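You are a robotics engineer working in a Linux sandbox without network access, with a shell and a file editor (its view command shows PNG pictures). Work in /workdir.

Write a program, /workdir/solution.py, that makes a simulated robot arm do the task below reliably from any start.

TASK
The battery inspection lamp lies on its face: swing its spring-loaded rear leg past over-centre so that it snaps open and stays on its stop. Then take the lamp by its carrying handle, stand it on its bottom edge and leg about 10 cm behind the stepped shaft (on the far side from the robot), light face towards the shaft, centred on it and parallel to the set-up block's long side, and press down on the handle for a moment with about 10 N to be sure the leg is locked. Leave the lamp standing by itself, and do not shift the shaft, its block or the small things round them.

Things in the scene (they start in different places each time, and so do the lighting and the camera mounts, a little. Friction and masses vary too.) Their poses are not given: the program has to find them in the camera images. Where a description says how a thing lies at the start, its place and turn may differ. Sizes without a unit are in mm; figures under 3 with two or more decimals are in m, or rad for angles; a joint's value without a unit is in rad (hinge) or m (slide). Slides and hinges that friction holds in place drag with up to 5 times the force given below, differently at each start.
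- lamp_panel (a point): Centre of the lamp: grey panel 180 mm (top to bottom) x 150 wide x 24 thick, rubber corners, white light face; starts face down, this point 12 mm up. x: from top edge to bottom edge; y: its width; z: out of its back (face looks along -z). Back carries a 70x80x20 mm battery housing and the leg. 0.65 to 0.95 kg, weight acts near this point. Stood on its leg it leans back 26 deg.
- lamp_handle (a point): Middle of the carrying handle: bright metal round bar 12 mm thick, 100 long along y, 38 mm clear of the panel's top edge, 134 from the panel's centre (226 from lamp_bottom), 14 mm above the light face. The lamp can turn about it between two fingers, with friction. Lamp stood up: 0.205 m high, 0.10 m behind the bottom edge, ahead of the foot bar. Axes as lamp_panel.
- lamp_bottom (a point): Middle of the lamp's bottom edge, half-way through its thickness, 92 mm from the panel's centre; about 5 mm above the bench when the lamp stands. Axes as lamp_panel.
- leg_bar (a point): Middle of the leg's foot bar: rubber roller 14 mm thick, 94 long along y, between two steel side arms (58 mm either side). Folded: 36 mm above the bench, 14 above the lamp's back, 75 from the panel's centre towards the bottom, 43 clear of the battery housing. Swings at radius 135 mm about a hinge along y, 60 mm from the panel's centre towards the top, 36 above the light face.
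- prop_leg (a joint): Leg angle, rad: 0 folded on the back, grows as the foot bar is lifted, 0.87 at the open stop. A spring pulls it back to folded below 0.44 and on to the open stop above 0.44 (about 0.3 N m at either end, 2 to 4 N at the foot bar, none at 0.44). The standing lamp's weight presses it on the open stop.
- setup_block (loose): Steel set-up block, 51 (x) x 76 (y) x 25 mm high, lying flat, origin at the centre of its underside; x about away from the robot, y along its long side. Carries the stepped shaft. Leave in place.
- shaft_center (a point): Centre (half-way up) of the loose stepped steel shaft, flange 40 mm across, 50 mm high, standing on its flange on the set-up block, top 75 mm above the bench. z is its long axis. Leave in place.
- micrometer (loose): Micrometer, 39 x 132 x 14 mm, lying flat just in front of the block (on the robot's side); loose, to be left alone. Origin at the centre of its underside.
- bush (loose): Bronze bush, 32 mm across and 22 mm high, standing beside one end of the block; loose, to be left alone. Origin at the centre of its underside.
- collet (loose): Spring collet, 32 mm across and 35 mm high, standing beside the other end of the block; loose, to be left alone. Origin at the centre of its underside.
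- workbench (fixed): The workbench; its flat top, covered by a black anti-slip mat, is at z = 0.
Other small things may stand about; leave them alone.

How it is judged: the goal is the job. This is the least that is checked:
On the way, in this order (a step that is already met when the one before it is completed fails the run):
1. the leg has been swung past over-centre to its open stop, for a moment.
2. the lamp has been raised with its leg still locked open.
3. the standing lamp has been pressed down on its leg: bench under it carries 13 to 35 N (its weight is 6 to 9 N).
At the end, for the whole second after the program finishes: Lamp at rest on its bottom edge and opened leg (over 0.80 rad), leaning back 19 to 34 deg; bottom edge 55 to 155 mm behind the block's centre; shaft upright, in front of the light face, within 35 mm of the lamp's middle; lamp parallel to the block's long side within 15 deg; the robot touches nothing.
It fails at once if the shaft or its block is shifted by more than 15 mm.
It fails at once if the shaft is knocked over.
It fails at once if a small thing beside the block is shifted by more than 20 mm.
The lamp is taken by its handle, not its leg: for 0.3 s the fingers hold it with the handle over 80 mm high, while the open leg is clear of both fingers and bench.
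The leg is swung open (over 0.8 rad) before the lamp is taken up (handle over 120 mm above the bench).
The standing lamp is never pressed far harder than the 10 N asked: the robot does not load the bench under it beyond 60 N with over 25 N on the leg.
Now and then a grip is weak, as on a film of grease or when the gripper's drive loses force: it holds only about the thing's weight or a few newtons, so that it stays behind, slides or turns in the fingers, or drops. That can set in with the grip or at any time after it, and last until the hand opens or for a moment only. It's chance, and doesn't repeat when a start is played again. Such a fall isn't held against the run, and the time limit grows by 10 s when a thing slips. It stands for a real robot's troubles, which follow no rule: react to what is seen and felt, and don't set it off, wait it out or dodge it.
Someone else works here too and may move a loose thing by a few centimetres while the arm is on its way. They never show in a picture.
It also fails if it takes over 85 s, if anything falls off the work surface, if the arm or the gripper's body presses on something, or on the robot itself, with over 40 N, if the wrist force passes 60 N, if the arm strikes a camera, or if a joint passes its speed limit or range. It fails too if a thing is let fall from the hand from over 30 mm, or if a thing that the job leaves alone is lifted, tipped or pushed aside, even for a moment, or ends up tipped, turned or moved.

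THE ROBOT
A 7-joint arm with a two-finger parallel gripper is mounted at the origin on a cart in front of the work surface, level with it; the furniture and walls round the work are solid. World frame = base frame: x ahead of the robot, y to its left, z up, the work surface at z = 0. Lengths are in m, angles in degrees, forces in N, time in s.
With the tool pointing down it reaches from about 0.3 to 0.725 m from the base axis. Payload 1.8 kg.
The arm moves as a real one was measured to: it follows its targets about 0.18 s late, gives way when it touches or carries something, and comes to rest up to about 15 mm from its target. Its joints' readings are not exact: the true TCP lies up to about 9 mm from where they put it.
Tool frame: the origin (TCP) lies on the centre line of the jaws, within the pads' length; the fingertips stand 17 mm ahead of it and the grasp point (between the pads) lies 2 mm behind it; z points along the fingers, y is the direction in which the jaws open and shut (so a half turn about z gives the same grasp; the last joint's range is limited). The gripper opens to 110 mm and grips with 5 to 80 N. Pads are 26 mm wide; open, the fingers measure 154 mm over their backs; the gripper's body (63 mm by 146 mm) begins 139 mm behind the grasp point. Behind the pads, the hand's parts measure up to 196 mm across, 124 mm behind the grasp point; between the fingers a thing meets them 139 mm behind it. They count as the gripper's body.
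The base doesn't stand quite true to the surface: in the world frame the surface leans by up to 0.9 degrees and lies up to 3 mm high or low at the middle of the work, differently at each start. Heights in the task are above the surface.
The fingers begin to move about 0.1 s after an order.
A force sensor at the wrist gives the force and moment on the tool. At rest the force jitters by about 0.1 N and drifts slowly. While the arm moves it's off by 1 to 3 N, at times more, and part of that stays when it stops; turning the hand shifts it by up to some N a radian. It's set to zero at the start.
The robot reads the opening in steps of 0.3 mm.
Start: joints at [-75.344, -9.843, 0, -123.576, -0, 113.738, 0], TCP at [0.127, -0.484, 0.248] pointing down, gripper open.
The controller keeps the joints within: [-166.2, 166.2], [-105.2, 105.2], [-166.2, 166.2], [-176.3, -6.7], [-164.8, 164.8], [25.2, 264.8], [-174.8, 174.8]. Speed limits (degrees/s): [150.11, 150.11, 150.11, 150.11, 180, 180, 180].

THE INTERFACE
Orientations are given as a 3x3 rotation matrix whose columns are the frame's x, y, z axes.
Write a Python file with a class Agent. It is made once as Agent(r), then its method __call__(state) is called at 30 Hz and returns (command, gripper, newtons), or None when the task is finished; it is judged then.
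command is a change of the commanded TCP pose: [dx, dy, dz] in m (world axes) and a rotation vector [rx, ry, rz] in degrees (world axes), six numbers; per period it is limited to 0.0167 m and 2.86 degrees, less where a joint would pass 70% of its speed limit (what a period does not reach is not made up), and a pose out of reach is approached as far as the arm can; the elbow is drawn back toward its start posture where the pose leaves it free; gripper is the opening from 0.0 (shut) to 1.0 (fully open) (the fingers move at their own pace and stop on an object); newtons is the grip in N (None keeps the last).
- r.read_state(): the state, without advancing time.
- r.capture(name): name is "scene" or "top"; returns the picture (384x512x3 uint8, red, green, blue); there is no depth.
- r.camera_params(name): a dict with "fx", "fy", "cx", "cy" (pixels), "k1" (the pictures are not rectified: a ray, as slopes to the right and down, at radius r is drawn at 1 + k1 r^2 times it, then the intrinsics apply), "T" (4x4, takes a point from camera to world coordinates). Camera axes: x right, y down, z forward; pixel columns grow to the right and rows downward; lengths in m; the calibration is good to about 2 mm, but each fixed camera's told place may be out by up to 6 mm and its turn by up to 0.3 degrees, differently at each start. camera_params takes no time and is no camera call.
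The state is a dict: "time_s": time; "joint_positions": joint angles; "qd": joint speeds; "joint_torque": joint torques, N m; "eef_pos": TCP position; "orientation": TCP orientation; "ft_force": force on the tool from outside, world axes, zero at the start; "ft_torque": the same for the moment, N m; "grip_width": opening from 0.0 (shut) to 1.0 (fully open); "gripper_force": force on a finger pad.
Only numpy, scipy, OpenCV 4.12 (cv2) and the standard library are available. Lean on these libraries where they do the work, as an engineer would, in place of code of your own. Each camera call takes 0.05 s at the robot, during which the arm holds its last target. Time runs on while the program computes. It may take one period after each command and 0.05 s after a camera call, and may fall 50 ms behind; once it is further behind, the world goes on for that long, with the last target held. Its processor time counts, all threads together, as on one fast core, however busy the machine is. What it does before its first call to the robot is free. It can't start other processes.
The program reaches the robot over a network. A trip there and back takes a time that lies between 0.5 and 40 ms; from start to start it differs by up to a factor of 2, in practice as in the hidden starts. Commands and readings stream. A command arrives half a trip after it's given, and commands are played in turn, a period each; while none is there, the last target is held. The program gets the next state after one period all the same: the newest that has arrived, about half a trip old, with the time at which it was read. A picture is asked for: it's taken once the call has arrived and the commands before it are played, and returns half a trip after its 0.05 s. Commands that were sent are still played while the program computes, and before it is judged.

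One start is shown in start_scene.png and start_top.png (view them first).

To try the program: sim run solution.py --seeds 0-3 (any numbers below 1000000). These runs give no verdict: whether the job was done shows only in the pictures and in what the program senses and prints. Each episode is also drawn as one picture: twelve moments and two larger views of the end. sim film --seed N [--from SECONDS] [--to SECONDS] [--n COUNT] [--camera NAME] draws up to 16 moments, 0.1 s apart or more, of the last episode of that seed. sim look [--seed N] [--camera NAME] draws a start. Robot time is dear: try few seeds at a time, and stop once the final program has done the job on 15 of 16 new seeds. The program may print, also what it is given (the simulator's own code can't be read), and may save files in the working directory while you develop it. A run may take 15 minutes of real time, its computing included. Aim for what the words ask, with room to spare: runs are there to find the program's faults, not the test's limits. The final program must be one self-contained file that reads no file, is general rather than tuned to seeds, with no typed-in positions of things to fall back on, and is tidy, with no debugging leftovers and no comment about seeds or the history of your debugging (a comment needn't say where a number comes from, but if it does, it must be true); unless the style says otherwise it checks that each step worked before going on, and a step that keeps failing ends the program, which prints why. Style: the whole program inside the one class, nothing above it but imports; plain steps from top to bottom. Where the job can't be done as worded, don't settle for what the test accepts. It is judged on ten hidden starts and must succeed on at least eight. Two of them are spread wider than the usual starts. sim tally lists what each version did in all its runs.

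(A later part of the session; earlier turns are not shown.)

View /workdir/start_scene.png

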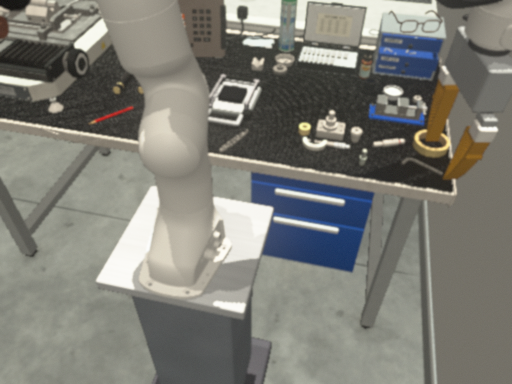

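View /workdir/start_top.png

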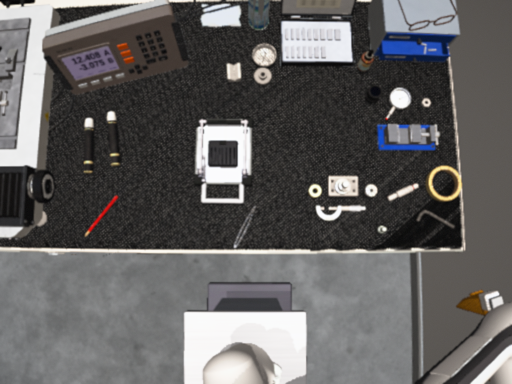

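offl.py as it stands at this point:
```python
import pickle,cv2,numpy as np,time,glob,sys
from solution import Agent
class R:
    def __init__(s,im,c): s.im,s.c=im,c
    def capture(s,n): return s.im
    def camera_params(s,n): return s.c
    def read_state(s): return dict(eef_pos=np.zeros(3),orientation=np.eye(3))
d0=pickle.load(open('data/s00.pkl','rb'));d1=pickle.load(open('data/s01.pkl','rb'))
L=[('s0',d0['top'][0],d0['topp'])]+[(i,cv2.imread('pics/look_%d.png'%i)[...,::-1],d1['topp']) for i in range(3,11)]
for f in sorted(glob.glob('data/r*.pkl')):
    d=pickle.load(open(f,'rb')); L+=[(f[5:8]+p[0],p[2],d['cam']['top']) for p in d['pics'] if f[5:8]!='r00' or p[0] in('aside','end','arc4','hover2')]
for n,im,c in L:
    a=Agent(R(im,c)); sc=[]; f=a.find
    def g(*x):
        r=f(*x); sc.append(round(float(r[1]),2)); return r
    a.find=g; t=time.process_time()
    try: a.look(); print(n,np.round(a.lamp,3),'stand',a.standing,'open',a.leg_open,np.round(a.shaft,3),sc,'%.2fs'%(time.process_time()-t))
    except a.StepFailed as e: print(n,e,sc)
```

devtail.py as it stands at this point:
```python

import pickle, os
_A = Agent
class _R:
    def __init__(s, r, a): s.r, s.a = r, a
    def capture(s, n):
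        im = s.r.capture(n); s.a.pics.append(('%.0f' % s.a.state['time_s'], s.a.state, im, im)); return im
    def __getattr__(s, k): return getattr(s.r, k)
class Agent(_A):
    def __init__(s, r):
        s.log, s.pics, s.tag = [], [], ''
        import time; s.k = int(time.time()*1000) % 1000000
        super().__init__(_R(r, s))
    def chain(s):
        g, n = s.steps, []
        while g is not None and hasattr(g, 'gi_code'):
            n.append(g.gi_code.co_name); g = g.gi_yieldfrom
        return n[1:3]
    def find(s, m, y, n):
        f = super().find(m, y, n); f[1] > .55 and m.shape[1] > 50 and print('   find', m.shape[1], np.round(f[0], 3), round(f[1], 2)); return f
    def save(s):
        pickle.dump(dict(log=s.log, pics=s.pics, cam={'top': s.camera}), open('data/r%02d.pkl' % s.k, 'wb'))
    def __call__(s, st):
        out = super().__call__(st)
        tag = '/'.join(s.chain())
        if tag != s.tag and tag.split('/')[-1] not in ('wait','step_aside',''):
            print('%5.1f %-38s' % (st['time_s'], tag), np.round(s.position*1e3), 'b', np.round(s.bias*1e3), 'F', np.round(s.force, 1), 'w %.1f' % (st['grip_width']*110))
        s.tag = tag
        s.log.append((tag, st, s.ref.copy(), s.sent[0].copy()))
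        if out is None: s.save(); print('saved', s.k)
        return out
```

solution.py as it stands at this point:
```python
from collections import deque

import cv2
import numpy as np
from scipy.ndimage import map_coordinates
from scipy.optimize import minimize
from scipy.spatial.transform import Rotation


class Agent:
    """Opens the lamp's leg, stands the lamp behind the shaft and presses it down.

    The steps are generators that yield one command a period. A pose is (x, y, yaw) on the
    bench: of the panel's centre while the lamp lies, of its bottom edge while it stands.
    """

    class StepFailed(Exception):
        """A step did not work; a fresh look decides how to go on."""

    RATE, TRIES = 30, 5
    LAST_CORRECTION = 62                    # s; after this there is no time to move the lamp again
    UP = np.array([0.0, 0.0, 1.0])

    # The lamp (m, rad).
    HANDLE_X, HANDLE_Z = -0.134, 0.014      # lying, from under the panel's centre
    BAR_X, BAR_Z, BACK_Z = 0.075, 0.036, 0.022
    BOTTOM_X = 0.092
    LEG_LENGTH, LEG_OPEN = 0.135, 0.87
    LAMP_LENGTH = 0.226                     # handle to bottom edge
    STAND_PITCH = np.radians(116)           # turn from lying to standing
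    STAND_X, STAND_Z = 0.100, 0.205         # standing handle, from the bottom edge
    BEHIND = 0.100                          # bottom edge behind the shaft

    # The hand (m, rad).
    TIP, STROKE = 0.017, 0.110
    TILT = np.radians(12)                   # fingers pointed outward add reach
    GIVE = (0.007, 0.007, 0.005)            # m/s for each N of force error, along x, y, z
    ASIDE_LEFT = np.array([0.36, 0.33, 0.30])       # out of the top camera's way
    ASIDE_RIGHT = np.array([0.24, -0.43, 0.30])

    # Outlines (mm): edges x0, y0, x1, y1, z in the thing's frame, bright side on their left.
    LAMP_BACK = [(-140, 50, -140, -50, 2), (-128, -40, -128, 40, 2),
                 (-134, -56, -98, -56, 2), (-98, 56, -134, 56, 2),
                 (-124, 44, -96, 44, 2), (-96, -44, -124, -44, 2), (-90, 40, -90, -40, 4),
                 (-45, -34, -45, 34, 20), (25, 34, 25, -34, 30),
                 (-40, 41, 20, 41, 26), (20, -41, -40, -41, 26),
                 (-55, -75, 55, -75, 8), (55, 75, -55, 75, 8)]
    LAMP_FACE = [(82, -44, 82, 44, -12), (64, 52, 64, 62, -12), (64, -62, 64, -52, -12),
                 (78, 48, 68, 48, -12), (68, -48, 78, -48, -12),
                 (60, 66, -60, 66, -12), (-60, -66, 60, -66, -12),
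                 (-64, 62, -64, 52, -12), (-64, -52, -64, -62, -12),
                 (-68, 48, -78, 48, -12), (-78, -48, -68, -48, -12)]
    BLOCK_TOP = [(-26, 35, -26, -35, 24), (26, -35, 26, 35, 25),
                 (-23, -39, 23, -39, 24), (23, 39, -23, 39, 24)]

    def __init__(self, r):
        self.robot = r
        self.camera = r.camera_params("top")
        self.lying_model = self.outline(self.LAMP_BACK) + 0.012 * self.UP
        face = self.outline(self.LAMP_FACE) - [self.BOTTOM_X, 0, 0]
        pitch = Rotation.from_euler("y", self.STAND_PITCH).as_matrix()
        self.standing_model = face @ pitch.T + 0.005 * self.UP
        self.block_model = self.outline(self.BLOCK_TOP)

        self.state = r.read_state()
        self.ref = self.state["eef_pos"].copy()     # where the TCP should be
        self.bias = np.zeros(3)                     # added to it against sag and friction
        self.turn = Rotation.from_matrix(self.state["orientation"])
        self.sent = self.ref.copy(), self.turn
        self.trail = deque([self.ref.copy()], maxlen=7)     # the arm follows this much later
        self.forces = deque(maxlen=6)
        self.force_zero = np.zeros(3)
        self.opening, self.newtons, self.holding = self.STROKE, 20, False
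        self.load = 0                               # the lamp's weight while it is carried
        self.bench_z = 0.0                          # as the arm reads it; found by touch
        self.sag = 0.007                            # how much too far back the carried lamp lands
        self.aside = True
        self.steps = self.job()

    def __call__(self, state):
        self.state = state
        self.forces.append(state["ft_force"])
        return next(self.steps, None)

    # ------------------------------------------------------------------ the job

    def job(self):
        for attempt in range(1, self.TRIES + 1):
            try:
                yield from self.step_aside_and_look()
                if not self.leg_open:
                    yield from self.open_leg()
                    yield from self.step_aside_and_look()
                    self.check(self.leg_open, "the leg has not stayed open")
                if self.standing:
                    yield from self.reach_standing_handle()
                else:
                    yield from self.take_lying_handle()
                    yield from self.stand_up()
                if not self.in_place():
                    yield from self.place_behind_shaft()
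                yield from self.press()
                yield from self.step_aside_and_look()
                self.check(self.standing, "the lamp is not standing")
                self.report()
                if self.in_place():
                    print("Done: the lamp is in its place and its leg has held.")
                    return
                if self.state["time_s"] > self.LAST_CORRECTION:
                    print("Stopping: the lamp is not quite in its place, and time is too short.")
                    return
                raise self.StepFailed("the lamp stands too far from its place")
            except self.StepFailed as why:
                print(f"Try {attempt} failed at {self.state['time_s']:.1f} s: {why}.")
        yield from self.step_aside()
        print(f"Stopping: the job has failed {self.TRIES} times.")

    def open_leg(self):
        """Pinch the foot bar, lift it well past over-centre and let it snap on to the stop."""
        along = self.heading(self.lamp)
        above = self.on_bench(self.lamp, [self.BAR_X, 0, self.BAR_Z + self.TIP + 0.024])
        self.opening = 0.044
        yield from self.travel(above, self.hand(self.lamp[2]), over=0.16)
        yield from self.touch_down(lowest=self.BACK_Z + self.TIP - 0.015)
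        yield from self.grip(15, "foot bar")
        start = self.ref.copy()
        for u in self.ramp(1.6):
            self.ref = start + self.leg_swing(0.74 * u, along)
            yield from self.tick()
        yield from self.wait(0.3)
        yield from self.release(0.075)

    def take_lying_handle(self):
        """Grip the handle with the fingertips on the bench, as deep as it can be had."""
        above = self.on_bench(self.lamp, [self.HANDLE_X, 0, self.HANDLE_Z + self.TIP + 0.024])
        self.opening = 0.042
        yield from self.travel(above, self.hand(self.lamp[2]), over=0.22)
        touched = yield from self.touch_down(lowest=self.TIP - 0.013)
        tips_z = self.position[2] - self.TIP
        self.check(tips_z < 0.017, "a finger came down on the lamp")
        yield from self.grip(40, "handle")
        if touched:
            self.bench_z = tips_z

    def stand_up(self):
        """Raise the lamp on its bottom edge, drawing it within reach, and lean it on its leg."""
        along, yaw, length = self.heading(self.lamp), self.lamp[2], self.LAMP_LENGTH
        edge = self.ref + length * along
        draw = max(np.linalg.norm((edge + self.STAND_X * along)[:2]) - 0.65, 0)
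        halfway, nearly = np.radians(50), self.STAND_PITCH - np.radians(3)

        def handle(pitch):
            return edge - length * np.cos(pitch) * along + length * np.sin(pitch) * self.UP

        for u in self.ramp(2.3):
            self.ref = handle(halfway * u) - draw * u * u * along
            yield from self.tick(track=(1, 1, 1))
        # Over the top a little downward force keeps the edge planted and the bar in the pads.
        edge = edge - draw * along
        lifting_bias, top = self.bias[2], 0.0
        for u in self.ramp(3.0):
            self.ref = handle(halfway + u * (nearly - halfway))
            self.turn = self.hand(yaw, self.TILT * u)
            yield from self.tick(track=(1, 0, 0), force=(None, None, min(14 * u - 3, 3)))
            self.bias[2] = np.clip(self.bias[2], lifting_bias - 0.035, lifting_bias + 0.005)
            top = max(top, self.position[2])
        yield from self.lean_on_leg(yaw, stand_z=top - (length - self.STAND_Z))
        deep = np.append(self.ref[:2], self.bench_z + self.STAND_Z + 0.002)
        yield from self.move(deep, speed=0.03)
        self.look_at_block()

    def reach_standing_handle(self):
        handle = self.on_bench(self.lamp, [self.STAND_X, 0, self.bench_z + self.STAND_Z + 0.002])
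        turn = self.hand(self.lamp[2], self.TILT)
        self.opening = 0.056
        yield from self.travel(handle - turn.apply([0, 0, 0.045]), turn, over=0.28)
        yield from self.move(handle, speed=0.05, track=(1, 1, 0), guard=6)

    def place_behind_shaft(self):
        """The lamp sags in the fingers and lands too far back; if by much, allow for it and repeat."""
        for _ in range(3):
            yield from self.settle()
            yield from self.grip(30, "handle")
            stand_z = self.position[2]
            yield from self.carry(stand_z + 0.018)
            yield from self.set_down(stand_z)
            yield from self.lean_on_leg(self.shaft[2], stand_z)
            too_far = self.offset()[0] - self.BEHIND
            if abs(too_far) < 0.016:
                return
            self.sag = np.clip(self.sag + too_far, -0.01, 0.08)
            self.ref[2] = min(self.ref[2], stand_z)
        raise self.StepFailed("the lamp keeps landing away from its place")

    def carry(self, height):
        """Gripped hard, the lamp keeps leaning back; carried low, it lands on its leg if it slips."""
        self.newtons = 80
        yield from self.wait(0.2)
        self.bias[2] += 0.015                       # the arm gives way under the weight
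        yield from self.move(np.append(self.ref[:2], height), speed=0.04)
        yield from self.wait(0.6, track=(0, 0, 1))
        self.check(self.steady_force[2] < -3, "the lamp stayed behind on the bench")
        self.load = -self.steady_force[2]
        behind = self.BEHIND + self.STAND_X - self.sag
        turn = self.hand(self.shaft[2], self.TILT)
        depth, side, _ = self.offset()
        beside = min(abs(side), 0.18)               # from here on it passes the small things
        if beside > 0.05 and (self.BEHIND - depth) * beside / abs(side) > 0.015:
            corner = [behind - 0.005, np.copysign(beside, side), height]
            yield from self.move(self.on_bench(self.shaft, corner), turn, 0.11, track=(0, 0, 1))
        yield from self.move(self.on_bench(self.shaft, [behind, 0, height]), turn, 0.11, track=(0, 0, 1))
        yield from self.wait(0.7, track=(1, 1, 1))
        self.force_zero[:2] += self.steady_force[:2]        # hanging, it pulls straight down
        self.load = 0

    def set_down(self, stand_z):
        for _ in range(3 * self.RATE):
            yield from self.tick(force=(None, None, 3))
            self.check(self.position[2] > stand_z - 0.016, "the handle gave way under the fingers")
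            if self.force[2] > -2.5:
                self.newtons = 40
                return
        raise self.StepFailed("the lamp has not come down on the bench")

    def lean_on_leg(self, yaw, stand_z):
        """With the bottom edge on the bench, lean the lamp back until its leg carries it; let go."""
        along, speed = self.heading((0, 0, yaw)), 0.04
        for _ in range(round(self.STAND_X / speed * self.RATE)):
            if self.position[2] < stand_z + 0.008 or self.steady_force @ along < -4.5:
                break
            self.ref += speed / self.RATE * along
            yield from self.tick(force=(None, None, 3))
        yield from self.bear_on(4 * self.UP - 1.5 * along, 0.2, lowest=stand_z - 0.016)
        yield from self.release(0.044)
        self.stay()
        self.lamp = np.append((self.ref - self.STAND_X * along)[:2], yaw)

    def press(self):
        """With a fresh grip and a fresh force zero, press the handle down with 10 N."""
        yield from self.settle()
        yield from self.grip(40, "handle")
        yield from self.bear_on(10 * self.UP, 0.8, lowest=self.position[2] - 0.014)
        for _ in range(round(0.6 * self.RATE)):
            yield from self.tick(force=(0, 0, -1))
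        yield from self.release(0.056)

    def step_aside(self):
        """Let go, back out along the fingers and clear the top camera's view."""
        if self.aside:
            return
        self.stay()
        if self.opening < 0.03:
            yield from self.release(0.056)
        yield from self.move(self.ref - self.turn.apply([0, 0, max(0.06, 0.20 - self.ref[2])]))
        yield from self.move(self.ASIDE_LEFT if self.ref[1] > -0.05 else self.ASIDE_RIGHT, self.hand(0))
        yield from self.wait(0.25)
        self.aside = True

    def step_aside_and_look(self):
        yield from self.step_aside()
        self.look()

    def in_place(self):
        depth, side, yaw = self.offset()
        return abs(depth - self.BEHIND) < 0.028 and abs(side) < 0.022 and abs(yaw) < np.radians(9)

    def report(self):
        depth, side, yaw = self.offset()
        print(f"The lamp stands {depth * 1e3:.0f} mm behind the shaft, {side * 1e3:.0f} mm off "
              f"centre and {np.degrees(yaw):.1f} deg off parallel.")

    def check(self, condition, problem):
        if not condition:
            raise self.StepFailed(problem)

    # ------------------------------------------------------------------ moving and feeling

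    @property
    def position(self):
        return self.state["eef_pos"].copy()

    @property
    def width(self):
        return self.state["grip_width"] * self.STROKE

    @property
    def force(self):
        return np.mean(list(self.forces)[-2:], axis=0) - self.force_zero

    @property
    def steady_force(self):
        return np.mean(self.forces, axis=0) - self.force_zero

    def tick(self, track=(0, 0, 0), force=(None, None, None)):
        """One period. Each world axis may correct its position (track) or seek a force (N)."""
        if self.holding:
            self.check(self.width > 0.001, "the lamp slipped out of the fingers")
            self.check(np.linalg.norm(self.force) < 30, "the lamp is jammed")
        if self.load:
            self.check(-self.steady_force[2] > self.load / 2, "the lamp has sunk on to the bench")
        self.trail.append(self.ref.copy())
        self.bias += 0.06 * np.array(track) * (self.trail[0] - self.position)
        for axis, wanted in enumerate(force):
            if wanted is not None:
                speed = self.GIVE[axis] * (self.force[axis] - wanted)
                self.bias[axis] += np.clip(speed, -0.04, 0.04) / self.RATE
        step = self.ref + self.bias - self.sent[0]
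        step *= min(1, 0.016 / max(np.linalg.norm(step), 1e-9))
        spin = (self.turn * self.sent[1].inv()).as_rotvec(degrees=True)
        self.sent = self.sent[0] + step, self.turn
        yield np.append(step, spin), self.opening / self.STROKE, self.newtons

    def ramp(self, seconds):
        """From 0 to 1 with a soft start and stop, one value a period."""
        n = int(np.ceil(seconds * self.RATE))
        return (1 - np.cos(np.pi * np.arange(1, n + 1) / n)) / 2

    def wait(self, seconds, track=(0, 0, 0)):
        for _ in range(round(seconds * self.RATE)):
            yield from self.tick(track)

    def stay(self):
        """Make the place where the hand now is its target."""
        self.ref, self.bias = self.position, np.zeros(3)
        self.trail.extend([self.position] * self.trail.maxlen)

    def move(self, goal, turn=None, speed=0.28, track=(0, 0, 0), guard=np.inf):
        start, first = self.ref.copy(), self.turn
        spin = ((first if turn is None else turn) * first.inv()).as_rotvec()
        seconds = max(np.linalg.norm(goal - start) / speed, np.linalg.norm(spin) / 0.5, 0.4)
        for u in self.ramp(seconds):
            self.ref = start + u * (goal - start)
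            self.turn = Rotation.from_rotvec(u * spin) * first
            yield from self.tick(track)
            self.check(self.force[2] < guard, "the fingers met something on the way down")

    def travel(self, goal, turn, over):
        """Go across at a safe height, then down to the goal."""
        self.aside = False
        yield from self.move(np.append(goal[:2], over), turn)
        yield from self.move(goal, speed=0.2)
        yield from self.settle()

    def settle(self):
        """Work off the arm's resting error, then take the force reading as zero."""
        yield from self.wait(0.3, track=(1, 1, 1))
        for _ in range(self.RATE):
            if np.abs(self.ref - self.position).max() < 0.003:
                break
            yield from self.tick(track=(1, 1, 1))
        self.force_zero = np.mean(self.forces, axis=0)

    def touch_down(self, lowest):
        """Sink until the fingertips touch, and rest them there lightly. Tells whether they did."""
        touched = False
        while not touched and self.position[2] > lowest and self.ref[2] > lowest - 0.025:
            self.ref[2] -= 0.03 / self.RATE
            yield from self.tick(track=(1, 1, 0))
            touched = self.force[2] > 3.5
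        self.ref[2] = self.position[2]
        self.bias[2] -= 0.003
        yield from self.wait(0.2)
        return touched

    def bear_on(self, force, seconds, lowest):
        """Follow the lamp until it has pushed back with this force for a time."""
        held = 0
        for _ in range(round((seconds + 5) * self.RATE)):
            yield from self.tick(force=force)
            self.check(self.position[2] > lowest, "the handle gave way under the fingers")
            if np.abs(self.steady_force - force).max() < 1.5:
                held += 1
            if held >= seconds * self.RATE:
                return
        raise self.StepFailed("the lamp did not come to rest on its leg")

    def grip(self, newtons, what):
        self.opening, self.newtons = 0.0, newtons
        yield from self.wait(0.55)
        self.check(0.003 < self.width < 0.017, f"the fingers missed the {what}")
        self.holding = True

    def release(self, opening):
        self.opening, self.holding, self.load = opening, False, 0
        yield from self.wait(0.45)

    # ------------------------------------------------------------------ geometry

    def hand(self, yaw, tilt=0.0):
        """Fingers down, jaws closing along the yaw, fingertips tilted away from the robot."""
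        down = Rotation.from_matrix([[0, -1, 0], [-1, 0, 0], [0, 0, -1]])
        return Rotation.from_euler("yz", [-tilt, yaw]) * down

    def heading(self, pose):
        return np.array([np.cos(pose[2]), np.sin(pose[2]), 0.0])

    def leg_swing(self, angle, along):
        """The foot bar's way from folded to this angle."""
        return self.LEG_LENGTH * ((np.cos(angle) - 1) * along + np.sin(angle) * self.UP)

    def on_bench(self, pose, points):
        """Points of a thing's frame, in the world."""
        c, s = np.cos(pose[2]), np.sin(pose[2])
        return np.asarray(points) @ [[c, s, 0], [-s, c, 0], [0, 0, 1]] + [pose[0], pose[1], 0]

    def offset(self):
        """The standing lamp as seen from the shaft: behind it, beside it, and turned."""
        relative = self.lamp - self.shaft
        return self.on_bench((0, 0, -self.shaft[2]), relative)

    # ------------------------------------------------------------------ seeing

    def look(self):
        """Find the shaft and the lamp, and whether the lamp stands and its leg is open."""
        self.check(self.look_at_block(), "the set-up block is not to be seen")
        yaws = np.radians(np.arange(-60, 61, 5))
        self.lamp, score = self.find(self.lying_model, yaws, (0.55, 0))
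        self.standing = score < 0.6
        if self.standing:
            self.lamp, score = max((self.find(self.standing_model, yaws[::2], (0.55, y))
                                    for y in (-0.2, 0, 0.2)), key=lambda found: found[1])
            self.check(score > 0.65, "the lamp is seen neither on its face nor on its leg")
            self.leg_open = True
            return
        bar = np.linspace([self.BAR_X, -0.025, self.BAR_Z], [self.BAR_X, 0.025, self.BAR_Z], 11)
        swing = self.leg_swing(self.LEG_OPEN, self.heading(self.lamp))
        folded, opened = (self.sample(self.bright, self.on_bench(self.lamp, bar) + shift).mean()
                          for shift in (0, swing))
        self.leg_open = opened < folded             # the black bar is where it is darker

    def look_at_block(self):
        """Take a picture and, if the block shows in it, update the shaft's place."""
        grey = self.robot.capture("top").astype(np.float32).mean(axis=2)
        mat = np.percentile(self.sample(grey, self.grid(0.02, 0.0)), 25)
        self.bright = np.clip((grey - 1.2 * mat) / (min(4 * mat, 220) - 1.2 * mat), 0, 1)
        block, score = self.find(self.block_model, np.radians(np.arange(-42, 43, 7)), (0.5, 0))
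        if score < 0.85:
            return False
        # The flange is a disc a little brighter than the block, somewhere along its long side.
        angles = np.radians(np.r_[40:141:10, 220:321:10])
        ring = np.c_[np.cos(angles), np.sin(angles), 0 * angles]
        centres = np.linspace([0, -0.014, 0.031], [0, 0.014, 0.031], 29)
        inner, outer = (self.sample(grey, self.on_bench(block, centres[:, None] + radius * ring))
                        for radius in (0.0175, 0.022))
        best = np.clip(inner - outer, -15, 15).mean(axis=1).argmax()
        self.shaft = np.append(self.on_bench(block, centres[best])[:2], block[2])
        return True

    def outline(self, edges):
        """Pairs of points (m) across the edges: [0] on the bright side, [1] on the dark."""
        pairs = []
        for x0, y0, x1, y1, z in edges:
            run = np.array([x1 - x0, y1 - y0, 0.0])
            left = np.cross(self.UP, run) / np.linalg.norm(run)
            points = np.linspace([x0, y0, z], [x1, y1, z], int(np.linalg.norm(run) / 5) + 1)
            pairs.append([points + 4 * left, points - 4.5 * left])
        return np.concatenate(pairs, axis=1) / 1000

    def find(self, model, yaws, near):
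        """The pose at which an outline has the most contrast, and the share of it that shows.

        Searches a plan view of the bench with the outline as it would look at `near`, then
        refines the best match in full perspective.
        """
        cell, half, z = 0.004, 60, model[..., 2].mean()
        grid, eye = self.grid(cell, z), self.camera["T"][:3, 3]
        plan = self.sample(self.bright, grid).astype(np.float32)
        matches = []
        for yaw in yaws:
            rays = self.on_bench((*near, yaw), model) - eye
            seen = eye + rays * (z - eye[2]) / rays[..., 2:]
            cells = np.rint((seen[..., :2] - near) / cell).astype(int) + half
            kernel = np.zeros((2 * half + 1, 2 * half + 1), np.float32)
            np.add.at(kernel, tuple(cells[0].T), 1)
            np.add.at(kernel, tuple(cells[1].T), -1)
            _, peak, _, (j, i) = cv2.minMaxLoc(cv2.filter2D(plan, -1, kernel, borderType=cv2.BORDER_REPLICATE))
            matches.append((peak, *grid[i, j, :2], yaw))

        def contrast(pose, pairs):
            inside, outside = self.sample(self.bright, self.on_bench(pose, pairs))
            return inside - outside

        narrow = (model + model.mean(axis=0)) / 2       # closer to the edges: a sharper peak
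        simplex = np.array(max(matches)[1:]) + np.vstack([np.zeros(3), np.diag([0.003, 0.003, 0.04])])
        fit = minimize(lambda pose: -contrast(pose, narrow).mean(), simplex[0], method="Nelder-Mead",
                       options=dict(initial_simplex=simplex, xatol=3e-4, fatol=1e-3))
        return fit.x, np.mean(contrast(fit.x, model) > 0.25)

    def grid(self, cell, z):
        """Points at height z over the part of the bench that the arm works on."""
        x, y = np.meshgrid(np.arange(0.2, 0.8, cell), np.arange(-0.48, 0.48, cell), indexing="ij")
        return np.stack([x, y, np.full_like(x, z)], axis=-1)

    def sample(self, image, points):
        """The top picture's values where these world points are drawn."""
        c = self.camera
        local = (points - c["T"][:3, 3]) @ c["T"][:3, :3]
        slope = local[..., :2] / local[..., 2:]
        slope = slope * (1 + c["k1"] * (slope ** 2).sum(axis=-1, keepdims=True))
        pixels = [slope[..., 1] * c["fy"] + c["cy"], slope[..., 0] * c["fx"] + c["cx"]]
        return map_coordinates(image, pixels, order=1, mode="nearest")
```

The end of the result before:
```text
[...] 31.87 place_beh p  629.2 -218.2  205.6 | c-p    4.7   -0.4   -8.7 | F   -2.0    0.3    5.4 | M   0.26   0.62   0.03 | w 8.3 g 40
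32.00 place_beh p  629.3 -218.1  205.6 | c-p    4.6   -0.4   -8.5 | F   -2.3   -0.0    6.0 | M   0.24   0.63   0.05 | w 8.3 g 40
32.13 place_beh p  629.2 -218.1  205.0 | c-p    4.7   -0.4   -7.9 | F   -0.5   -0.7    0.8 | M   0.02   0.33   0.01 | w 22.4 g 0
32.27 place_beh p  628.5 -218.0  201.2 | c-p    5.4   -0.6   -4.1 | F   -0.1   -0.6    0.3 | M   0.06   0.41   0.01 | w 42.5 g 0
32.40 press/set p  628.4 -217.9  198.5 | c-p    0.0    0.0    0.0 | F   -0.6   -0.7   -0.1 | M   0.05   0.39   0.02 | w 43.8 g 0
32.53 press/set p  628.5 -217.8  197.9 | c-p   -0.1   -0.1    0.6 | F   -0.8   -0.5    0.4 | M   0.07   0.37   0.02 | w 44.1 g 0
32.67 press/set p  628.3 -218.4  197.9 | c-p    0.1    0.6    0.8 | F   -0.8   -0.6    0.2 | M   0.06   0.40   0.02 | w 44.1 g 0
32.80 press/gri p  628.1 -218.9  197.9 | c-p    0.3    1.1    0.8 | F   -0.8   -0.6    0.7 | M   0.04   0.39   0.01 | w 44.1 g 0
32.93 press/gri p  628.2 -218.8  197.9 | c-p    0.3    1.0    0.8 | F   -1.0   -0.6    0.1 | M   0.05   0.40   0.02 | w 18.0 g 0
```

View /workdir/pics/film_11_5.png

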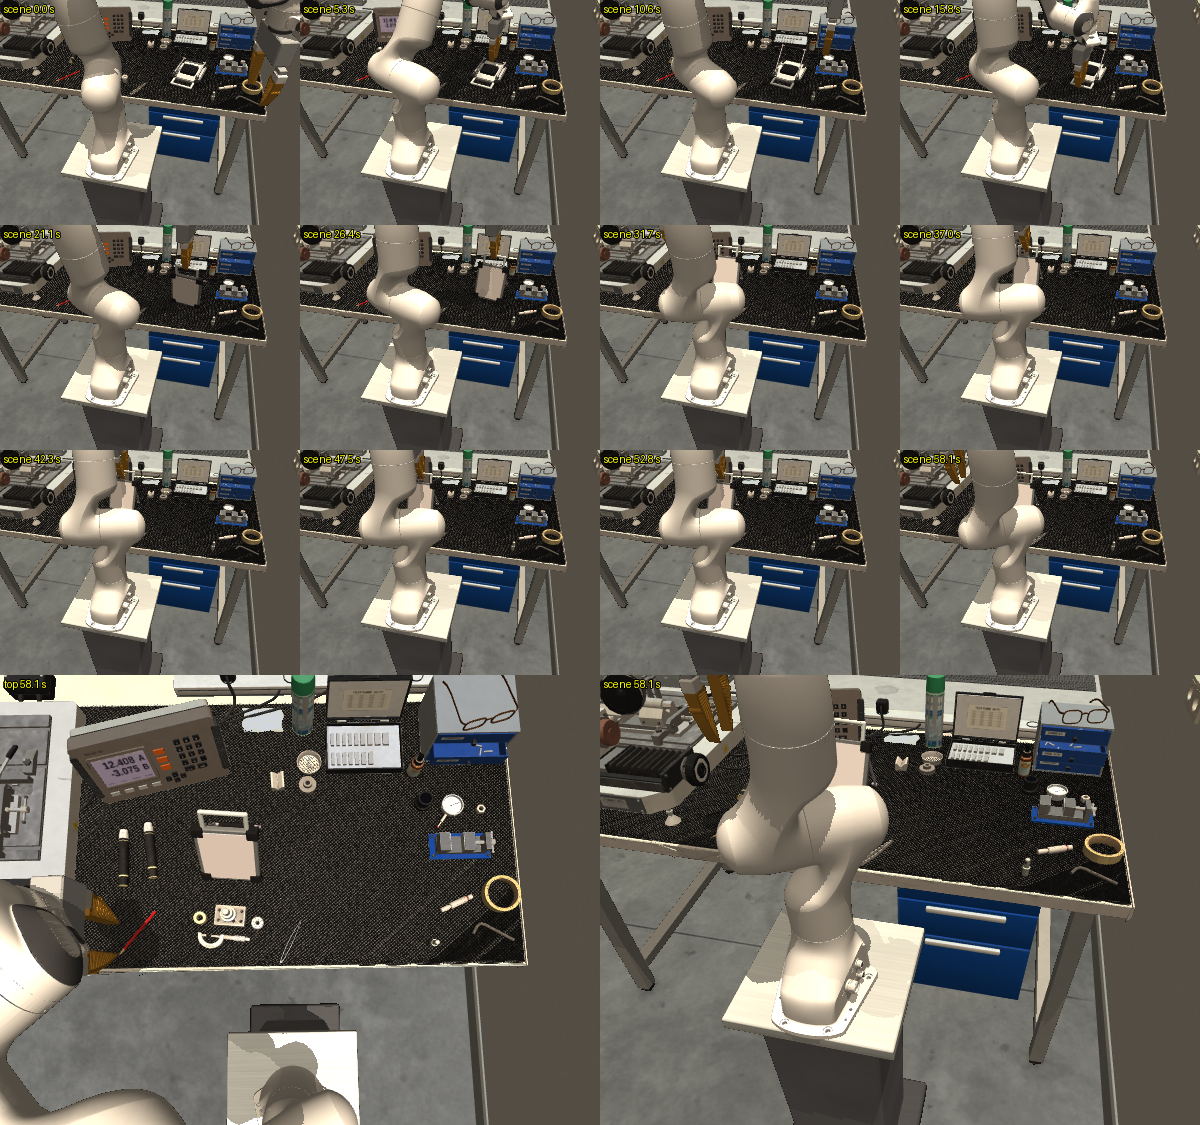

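```bash
cd /workdir; python3 - <<'E'
s=open('solution.py').read()
def rep(a,b):
    global s
    assert s.count(a)==1,a
    s=s.replace(a,b)
rep('''            too_far = self.offset()[0] - self.BEHIND
            if abs(too_far) < 0.016:
                return
            self.sag = np.clip(self.sag + too_far, -0.01, 0.08)
            self.ref[2] = min(self.ref[2], stand_z)
        raise self.StepFailed("the lamp keeps landing away from its place")
''','''            yield from self.move(np.append(self.ref[:2], stand_z - 0.002))
            # The allowance is capped so that a lamp that does not sag still clears the block.
            sag = np.clip(self.sag + self.offset()[0] - self.BEHIND, -0.010, 0.045)
            if abs(sag - self.sag) < 0.016:
                return
            self.sag = sag
        raise self.StepFailed("the lamp keeps landing away from its place")
''')
s=s.replace("stand_z - 0.016","stand_z - 0.020")
rep('''        self.check(self.look_at_block(), "the set-up block is not to be seen")
''','''        self.look_at_block()
        self.check(self.shaft is not None, "the set-up block is not to be seen")
''')
rep('''        if score < 0.85:
            return False
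''','''        if score < 0.85 or (self.shaft is not None and np.hypot(*(block - self.shaft)[:2]) > 0.1):
            return
''')
rep('''block[2])
        return True
''','''block[2])
''')
rep('''        self.aside = True
        self.steps''','''        self.aside = True                           # the hand is out of the top camera's way
        self.shaft = self.lamp = None               # poses
        self.standing = self.leg_open = False
        self.bright = None                          # the last top picture, mat 0, white things 1
        self.steps''')
rep("plan = self.sample(self.bright, grid).astype(np.float32)","plan = np.minimum(self.sample(self.bright, grid), 0.6).astype(np.float32)")
rep("contrast(fit.x, model) > 0.25","contrast(fit.x, model) > 0.2")
open('solution.py','w').write(s)
t=open('offl.py').read()
t=t.replace("for n,im,c in L:","G=float(sys.argv[1]) if len(sys.argv)>1 else 1\nfor n,im,c in L:\n    im=np.clip(np.where(im>50,50+(im-50.)*G,im),0,255).astype(np.uint8)").replace("f[5:8]+p[0]","f[5:-4]+':'+p[0]")
open('offl.py','w').write(t)
E
python3 offl.py; echo DIM; python3 offl.py 0.6 | cut -c1-140
```

```text
s0 [0.544 0.223 0.101] stand False open False [ 0.422 -0.256 -0.202] [1.0, 1.0] 0.40s
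3 [ 0.579 -0.125 -0.164] stand False open False [0.405 0.172 0.018] [1.0, 0.91] 0.42s
4 [ 0.536  0.171 -0.168] stand False open False [ 0.458 -0.198 -0.156] [1.0, 1.0] 0.43s
5 [ 0.542 -0.228 -0.239] stand False open False [ 0.427  0.152 -0.083] [1.0, 0.81] 0.40s
6 [ 0.601  0.118 -0.114] stand False open False [ 0.409 -0.215 -0.082] [1.0, 0.79] 0.48s
7 [ 0.557 -0.159  0.167] stand False open False [ 0.461  0.091 -0.113] [1.0, 1.0] 0.50s
8 [ 0.535  0.17  -0.065] stand False open False [ 0.46  -0.188  0.128] [1.0, 0.93] 0.41s
9 [ 0.578 -0.063  0.199] stand False open False [0.43  0.205 0.073] [1.0, 0.87] 0.41s
10 [0.574 0.124 0.198] stand False open False [ 0.483 -0.212 -0.132] [1.0, 0.77] 0.41s
r00:aside [ 0.505 -0.203 -0.031] stand False open True [0.422 0.207 0.174] [1.0, 0.99] 0.41s
r00:hover2 [ 0.503 -0.202 -0.039] stand False open True [0.422 0.207 0.174] [1.0, 0.63] 0.42s
r00:arc4 the lamp is seen neither on its face nor on its leg [1.0, 0.27, 0.53, 0.53, 0.3]
r00:end [ 0.707 -0.188 -0.038] stand True open True [0.422 0.207 0.174] [1.0, 0.28, 0.87, 0.54, 0.47] 0.84s
r01:0 [0.544 0.223 0.101] stand False open False [ 0.422 -0.256 -0.202] [1.0, 1.0] 0.40s
r01:12 [0.546 0.223 0.102] stand False open True [ 0.422 -0.256 -0.199] [1.0, 0.98] 0.39s
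r01:23 [0.517 0.219 0.096] stand True open True [ 0.422 -0.256 -0.202] [1.0, 0.25, 0.35, 0.78, 0.78] 0.81s
r01:26 [0.526 0.22  0.083] stand True open True [ 0.422 -0.256 -0.199] [1.0, 0.31, 0.38, 0.38, 1.0] 0.80s
r01:33 [0.529 0.22  0.078] stand True open True [ 0.422 -0.256 -0.199] [1.0, 0.3, 0.37, 0.39, 0.98] 0.80s
r01:39 [0.531 0.22  0.078] stand True open True [ 0.422 -0.256 -0.199] [1.0, 0.31, 0.37, 0.38, 0.97] 0.85s
r01:45 the lamp is seen neither on its face nor on its leg [1.0, 0.32, 0.38, 0.38, 0.38]
r01:52 [0.534 0.221 0.066] stand True open True [ 0.422 -0.256 -0.198] [1.0, 0.33, 0.37, 0.4, 1.0] 0.79s
r02:0 [0.544 0.223 0.101] stand False open False [ 0.422 -0.256 -0.202] [1.0, 1.0] 0.39s
r02:11 [0.546 0.223 0.102] stand False open True [ 0.422 -0.256 -0.2  ] [1.0, 0.98] 0.39s
r02:22 [0.522 0.219 0.093] stand True open True [ 0.422 -0.256 -0.2  ] [1.0, 0.27, 0.37, 0.39, 0.78] 0.80s
r02:37 the lamp is seen neither on its face nor on its leg [1.0, 0.35, 0.37, 0.38, 0.38]
r03:0 [ 0.566  0.166 -0.178] stand False open False [ 0.484 -0.203 -0.169] [1.0, 1.0] 0.39s
r03:11 [ 0.561  0.167 -0.179] stand False open True [ 0.484 -0.203 -0.169] [1.0, 0.98] 0.41s
r03:24 [ 0.541  0.167 -0.194] stand True open True [ 0.484 -0.203 -0.171] [1.0, 0.23, 0.34, 0.39, 0.68] 0.81s
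r03:39 [ 0.583 -0.219 -0.189] stand True open True [ 0.484 -0.203 -0.169] [1.0, 0.33, 1.0, 1.0, 0.27] 0.93s
r341091:0 [ 0.584  0.22  -0.239] stand False open False [ 0.421 -0.184 -0.164] [1.0, 1.0] 0.42s
r341091:11 [ 0.589  0.214 -0.232] stand False open True [ 0.421 -0.184 -0.164] [1.0, 0.98] 0.47s
r341091:23 [ 0.535  0.226 -0.223] stand True open True [ 0.421 -0.184 -0.164] [1.0, 0.21, 0.32, 0.39, 0.8] 0.90s
r341091:38 [ 0.533 -0.201 -0.196] stand True open True [ 0.421 -0.184 -0.164] [1.0, 0.3, 1.0, 0.54, 0.34] 0.85s
r433286:0 [ 0.553 -0.231 -0.227] stand False open False [ 0.439  0.155 -0.089] [1.0, 0.99] 0.40s
r433286:11 [ 0.552 -0.231 -0.231] stand False open True [ 0.439  0.155 -0.09 ] [1.0, 0.98] 0.42s
r433286:24 the lamp is seen neither on its face nor on its leg [1.0, 0.33, 0.37, 0.36, 0.33]
r433286:32 [ 0.554  0.121 -0.052] stand True open True [ 0.439  0.155 -0.089] [1.0, 0.34, 0.37, 1.0, 1.0] 0.83s
r433286:55 [ 0.539  0.148 -0.081] stand True open True [ 0.439  0.155 -0.089] [1.0, 0.28, 0.37, 1.0, 1.0] 0.83s
DIM
s0 [0.544 0.222 0.091] stand False open False [ 0.422 -0.255 -0.195] [1.0, 1.0] 0.40s
3 [ 0.579 -0.124 -0.16 ] stand False open False [0.405 0.172 0.02 ] [1.0, 0.96] 0.39s
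4 [ 0.535  0.17  -0.175] stand False open False [ 0.458 -0.199 -0.157] [1.0, 1.0] 0.40s
5 [ 0.542 -0.227 -0.228] stand False open False [ 0.427  0.152 -0.084] [1.0, 0.9] 0.43s
6 [ 0.601  0.117 -0.122] stand False open False [ 0.409 -0.215 -0.085] [1.0, 0.85] 0.48s
7 [ 0.556 -0.159  0.169] stand False open False [ 0.461  0.092 -0.112] [1.0, 1.0] 0.43s
8 [ 0.535  0.169 -0.076] stand False open False [ 0.46  -0.188  0.128] [1.0, 0.99] 0.39s
9 [ 0.578 -0.062  0.207] stand False open False [0.43  0.205 0.073] [1.0, 0.79] 0.39s
10 [0.574 0.124 0.196] stand False open False [ 0.483 -0.212 -0.132] [1.0, 0.75] 0.39s
r00:aside [ 0.504 -0.202 -0.032] stand False open True [0.422 0.207 0.174] [1.0, 0.98] 0.39s
r00:hover2 [ 0.503 -0.202 -0.039] stand False open True [0.422 0.207 0.176] [1.0, 0.61] 0.41s
r00:arc4 the lamp is seen neither on its face nor on its leg [1.0, 0.31, 0.23, 0.29, 0.3]
r00:end [ 0.707 -0.188 -0.037] stand True open True [0.422 0.207 0.174] [1.0, 0.32, 0.85, 0.35, 0.39] 0.80s
r01:0 [0.544 0.222 0.091] stand False open False [ 0.422 -0.255 -0.195] [1.0, 1.0] 0.39s
r01:12 [0.546 0.222 0.094] stand False open True [ 0.422 -0.255 -0.194] [1.0, 0.99] 0.43s
r01:23 the lamp is seen neither on its face nor on its leg [1.0, 0.23, 0.29, 0.36, 0.36]
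r01:26 [0.527 0.22  0.072] stand True open True [ 0.422 -0.255 -0.195] [1.0, 0.3, 0.29, 1.0, 1.0] 0.82s
r01:33 [0.529 0.221 0.062] stand True open True [ 0.422 -0.255 -0.194] [1.0, 0.3, 0.29, 0.4, 1.0] 0.85s
r01:39 [0.532 0.221 0.06 ] stand True open True [ 0.422 -0.255 -0.194] [1.0, 0.3, 0.29, 0.4, 1.0] 0.83s
r01:45 [0.534 0.222 0.054] stand True open True [ 0.422 -0.255 -0.198] [1.0, 0.3, 0.29, 0.4, 1.0] 0.89s
r01:52 [0.535 0.222 0.05 ] stand True open True [ 0.422 -0.255 -0.194] [1.0, 0.31, 0.29, 0.38, 1.0] 1.00s
r02:0 [0.544 0.222 0.091] stand False open False [ 0.422 -0.255 -0.195] [1.0, 1.0] 0.44s
r02:11 [0.546 0.222 0.094] stand False open True [ 0.422 -0.255 -0.194] [1.0, 0.99] 0.47s
r02:22 the lamp is seen neither on its face nor on its leg [1.0, 0.23, 0.29, 0.38, 0.38]
r02:37 [ 0.533 -0.276 -0.229] stand True open True [ 0.422 -0.255 -0.198] [1.0, 0.33, 1.0, 0.39, 0.38] 0.98s
r03:0 [ 0.566  0.165 -0.184] stand False open False [ 0.483 -0.204 -0.173] [1.0, 1.0] 0.44s
r03:11 [ 0.56   0.167 -0.183] stand False open True [ 0.483 -0.204 -0.173] [1.0, 0.99] 0.53s
r03:24 [ 0.541  0.167 -0.194] stand True open True [ 0.483 -0.204 -0.174] [1.0, 0.28, 0.29, 0.35, 0.68] 0.90s
r03:39 [ 0.584 -0.219 -0.185] stand True open True [ 0.483 -0.204 -0.174] [1.0, 0.35, 1.0, 1.0, 0.38] 0.96s
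r341091:0 [ 0.584  0.22  -0.246] stand False open False [ 0.421 -0.185 -0.164] [1.0, 1.0] 0.44s
r341091:11 [ 0.589  0.213 -0.242] stand False open True [ 0.421 -0.185 -0.164] [1.0, 0.98] 0.50s
r341091:23 [ 0.536  0.226 -0.227] stand True open True [ 0.421 -0.185 -0.165] [1.0, 0.28, 0.29, 0.35, 0.79] 1.06s
r341091:38 [ 0.534 -0.201 -0.189] stand True open True [ 0.421 -0.185 -0.164] [1.0, 0.31, 1.0, 1.0, 0.33] 0.92s
r433286:0 [ 0.553 -0.23  -0.222] stand False open False [ 0.439  0.155 -0.088] [1.0, 1.0] 0.44s
r433286:11 [ 0.552 -0.23  -0.224] stand False open True [ 0.439  0.155 -0.088] [1.0, 0.99] 0.43s
r433286:24 the lamp is seen neither on its face nor on its leg [1.0, 0.32, 0.32, 0.34, 0.29]
r433286:32 [ 0.555  0.122 -0.058] stand True open True [ 0.439  0.155 -0.088] [1.0, 0.34, 0.33, 1.0, 1.0] 0.94s
r433286:55 [ 0.539  0.149 -0.094] stand True open True [ 0.439  0.155 -0.088] [1.0, 0.3, 0.32, 1.0, 1.0] 0.98s
```

```bash
cd /workdir; python3 - <<'E'
s=open('solution.py').read()
def rep(a,b):
    global s
    assert s.count(a)==1,a
    s=s.replace(a,b)
a=s.index("    def find(self"); b=s.index("        def contrast(pose")
s=s[:a]+'''    def find(self, model, yaws):
        """The pose at which an outline has the most contrast, and the share of it that shows.

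        Slides the outline over plan views of the bench, one for each of its heights, then
        refines the best match in the picture itself.
        """
        cell, level, rim = 0.004, 0.012, 42
        places = self.grid(cell)
        rows, columns = places.shape[:2]
        wide = self.grid(cell, rim)
        levels = np.rint(model[0, :, 2] / level).astype(int)
        plans = {k: self.sample(self.bright, wide + k * level * self.UP) for k in set(levels)}
        matches = []
        for yaw in yaws:
            cells = np.rint(self.on_bench((0, 0, yaw), model)[..., :2] / cell).astype(int) + rim
            total = np.zeros((rows, columns), np.float32)
            for k, (i, j), (m, n) in zip(levels, *cells):
                step = plans[k][i:i + rows, j:j + columns] - plans[k][m:m + rows, n:n + columns]
                total += np.minimum(step, 0.5)
            _, peak, _, (column, row) = cv2.minMaxLoc(total)
            matches.append((peak, *places[row, column, :2], yaw))

'''+s[b:]
a=s.index("    def grid(self"); b=s.index("    def sample(self")
s=s[:a]+'''    def grid(self, cell, rim=0):
        """Points on the part of the bench that the arm can reach, and `rim` more cells round it."""
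        x = 0.32 + cell * np.arange(-rim, round(0.40 / cell) + rim)
        y = -0.38 + cell * np.arange(-rim, round(0.76 / cell) + rim)
        return np.stack(np.broadcast_arrays(x[:, None], y, 0.0), axis=-1)

'''+s[b:]
rep("self.find(self.lying_model, yaws, (0.55, 0))","self.find(self.lying_model, yaws)")
rep('''max((self.find(self.standing_model, yaws[::2], (0.55, y))
                                    for y in (-0.2, 0, 0.2)), key=lambda found: found[1])''',"self.find(self.standing_model, yaws)")
rep("np.radians(np.arange(-42, 43, 7)), (0.5, 0))","np.radians(np.arange(-42, 43, 7)))")
rep("self.grid(0.02, 0.0)","self.grid(0.02)")
rep("mat = np.percentile(self.sample(grey, self.grid(0.02)), 25)","mat = float(np.percentile(self.sample(grey, self.grid(0.02)), 35))")
open('solution.py','w').write(s)
t=open('devtail.py').read().replace("def find(s, m, y, n)","def find(s, m, y)").replace("find(m, y, n)","find(m, y)")
open('devtail.py','w').write(t)
E
python3 offl.py; echo DIM; python3 offl.py 0.6 | grep -v "stand False"
```

```text
s0 [0.544 0.223 0.1  ] stand False open False [ 0.422 -0.256 -0.202] [1.0, 1.0] 0.18s
3 [ 0.579 -0.125 -0.162] stand False open False [0.405 0.172 0.019] [1.0, 0.91] 0.18s
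4 [ 0.536  0.171 -0.169] stand False open False [ 0.458 -0.198 -0.158] [1.0, 1.0] 0.13s
5 [ 0.543 -0.223 -0.199] stand False open False [ 0.427  0.151 -0.084] [1.0, 0.83] 0.16s
6 [ 0.6    0.113 -0.158] stand False open False [ 0.409 -0.215 -0.082] [1.0, 0.81] 0.16s
7 [ 0.557 -0.159  0.168] stand False open False [ 0.461  0.091 -0.112] [1.0, 1.0] 0.14s
8 [ 0.535  0.17  -0.065] stand False open False [ 0.46  -0.188  0.128] [1.0, 0.93] 0.14s
9 [ 0.579 -0.067  0.165] stand False open False [0.43  0.205 0.072] [1.0, 0.83] 0.15s
10 [0.574 0.124 0.199] stand False open False [ 0.483 -0.212 -0.132] [1.0, 0.75] 0.16s
r00:aside [ 0.505 -0.202 -0.031] stand False open True [0.422 0.207 0.174] [1.0, 0.99] 0.16s
r00:hover2 [ 0.503 -0.202 -0.038] stand False open True [0.422 0.207 0.174] [1.0, 0.63] 0.14s
r00:arc4 the lamp is seen neither on its face nor on its leg [1.0, 0.28, 0.35]
r00:end [ 0.707 -0.188 -0.037] stand True open True [0.422 0.207 0.174] [1.0, 0.29, 0.87] 0.25s
r01:0 [0.544 0.223 0.1  ] stand False open False [ 0.422 -0.256 -0.202] [1.0, 1.0] 0.14s
r01:12 [0.546 0.223 0.101] stand False open True [ 0.422 -0.256 -0.199] [1.0, 0.99] 0.15s
r01:23 [0.517 0.219 0.096] stand True open True [ 0.422 -0.256 -0.201] [1.0, 0.31, 0.78] 0.24s
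r01:26 [0.527 0.22  0.08 ] stand True open True [ 0.422 -0.256 -0.199] [1.0, 0.33, 1.0] 0.23s
r01:33 [0.529 0.22  0.075] stand True open True [ 0.422 -0.256 -0.201] [1.0, 0.33, 0.98] 0.23s
r01:39 [0.531 0.221 0.074] stand True open True [ 0.422 -0.256 -0.199] [1.0, 0.33, 0.98] 0.23s
r01:45 [0.533 0.221 0.065] stand True open True [ 0.422 -0.256 -0.197] [1.0, 0.33, 0.99] 0.23s
r01:52 [0.535 0.222 0.063] stand True open True [ 0.422 -0.256 -0.199] [1.0, 0.33, 1.0] 0.23s
r02:0 [0.544 0.223 0.1  ] stand False open False [ 0.422 -0.256 -0.202] [1.0, 1.0] 0.13s
r02:11 [0.546 0.223 0.101] stand False open True [ 0.422 -0.256 -0.201] [1.0, 0.99] 0.13s
r02:22 [0.522 0.219 0.094] stand True open True [ 0.422 -0.256 -0.201] [1.0, 0.31, 0.78] 0.23s
r02:37 [ 0.532 -0.275 -0.242] stand True open True [ 0.422 -0.256 -0.198] [1.0, 0.34, 1.0] 0.23s
r03:0 [ 0.566  0.166 -0.179] stand False open False [ 0.484 -0.203 -0.169] [1.0, 1.0] 0.13s
r03:11 [ 0.561  0.167 -0.182] stand False open True [ 0.484 -0.203 -0.17 ] [1.0, 0.98] 0.13s
r03:24 [ 0.541  0.167 -0.194] stand True open True [ 0.484 -0.203 -0.17 ] [1.0, 0.32, 0.68] 0.23s
r03:39 [ 0.583 -0.219 -0.188] stand True open True [ 0.484 -0.202 -0.169] [1.0, 0.33, 1.0] 0.29s
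r341091:0 [ 0.584  0.22  -0.24 ] stand False open False [ 0.421 -0.184 -0.164] [1.0, 1.0] 0.13s
r341091:11 [ 0.589  0.214 -0.232] stand False open True [ 0.421 -0.184 -0.164] [1.0, 0.98] 0.13s
r341091:23 [ 0.535  0.226 -0.223] stand True open True [ 0.421 -0.184 -0.164] [1.0, 0.28, 0.8] 0.24s
r341091:38 [ 0.534 -0.201 -0.194] stand True open True [ 0.421 -0.184 -0.164] [1.0, 0.3, 1.0] 0.27s
r433286:0 [ 0.553 -0.231 -0.227] stand False open False [ 0.439  0.155 -0.089] [1.0, 0.99] 0.13s
r433286:11 [ 0.552 -0.231 -0.23 ] stand False open True [ 0.439  0.155 -0.088] [1.0, 0.98] 0.14s
r433286:24 the lamp is seen neither on its face nor on its leg [1.0, 0.33, 0.43]
r433286:32 [ 0.555  0.122 -0.053] stand True open True [ 0.439  0.155 -0.089] [1.0, 0.33, 1.0] 0.25s
r433286:55 [ 0.539  0.148 -0.083] stand True open True [ 0.439  0.155 -0.089] [1.0, 0.33, 1.0] 0.23s
DIM
r00:arc4 the lamp is seen neither on its face nor on its leg [1.0, 0.33, 0.36]
r00:end [ 0.707 -0.188 -0.038] stand True open True [0.422 0.207 0.173] [1.0, 0.32, 0.84] 0.23s
r01:23 [0.517 0.219 0.093] stand True open True [ 0.422 -0.255 -0.194] [1.0, 0.36, 0.78] 0.24s
r01:26 [0.527 0.22  0.071] stand True open True [ 0.422 -0.255 -0.198] [1.0, 0.36, 1.0] 0.23s
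r01:33 [0.529 0.221 0.062] stand True open True [ 0.422 -0.255 -0.198] [1.0, 0.36, 1.0] 0.23s
r01:39 [0.532 0.221 0.06 ] stand True open True [ 0.422 -0.255 -0.195] [1.0, 0.36, 1.0] 0.23s
r01:45 [0.534 0.222 0.054] stand True open True [ 0.422 -0.255 -0.194] [1.0, 0.36, 1.0] 0.23s
r01:52 [0.535 0.222 0.05 ] stand True open True [ 0.422 -0.255 -0.198] [1.0, 0.36, 1.0] 0.23s
r02:22 the lamp is seen neither on its face nor on its leg [1.0, 0.36, 0.55]
r02:37 [ 0.533 -0.276 -0.229] stand True open True [ 0.422 -0.255 -0.194] [1.0, 0.36, 1.0] 0.23s
r03:24 the lamp is seen neither on its face nor on its leg [1.0, 0.27, 0.54]
r03:39 [ 0.584 -0.219 -0.185] stand True open True [ 0.483 -0.204 -0.174] [1.0, 0.27, 1.0] 0.23s
r341091:23 [ 0.536  0.226 -0.227] stand True open True [ 0.421 -0.185 -0.165] [1.0, 0.3, 0.79] 0.23s
r341091:38 [ 0.534 -0.201 -0.189] stand True open True [ 0.421 -0.185 -0.164] [1.0, 0.3, 1.0] 0.23s
r433286:24 the lamp is seen neither on its face nor on its leg [1.0, 0.32, 0.33]
r433286:32 [ 0.555  0.122 -0.056] stand True open True [ 0.439  0.155 -0.089] [1.0, 0.33, 1.0] 0.23s
r433286:55 [ 0.539  0.148 -0.094] stand True open True [ 0.439  0.155 -0.089] [1.0, 0.3, 1.0] 0.23s
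```

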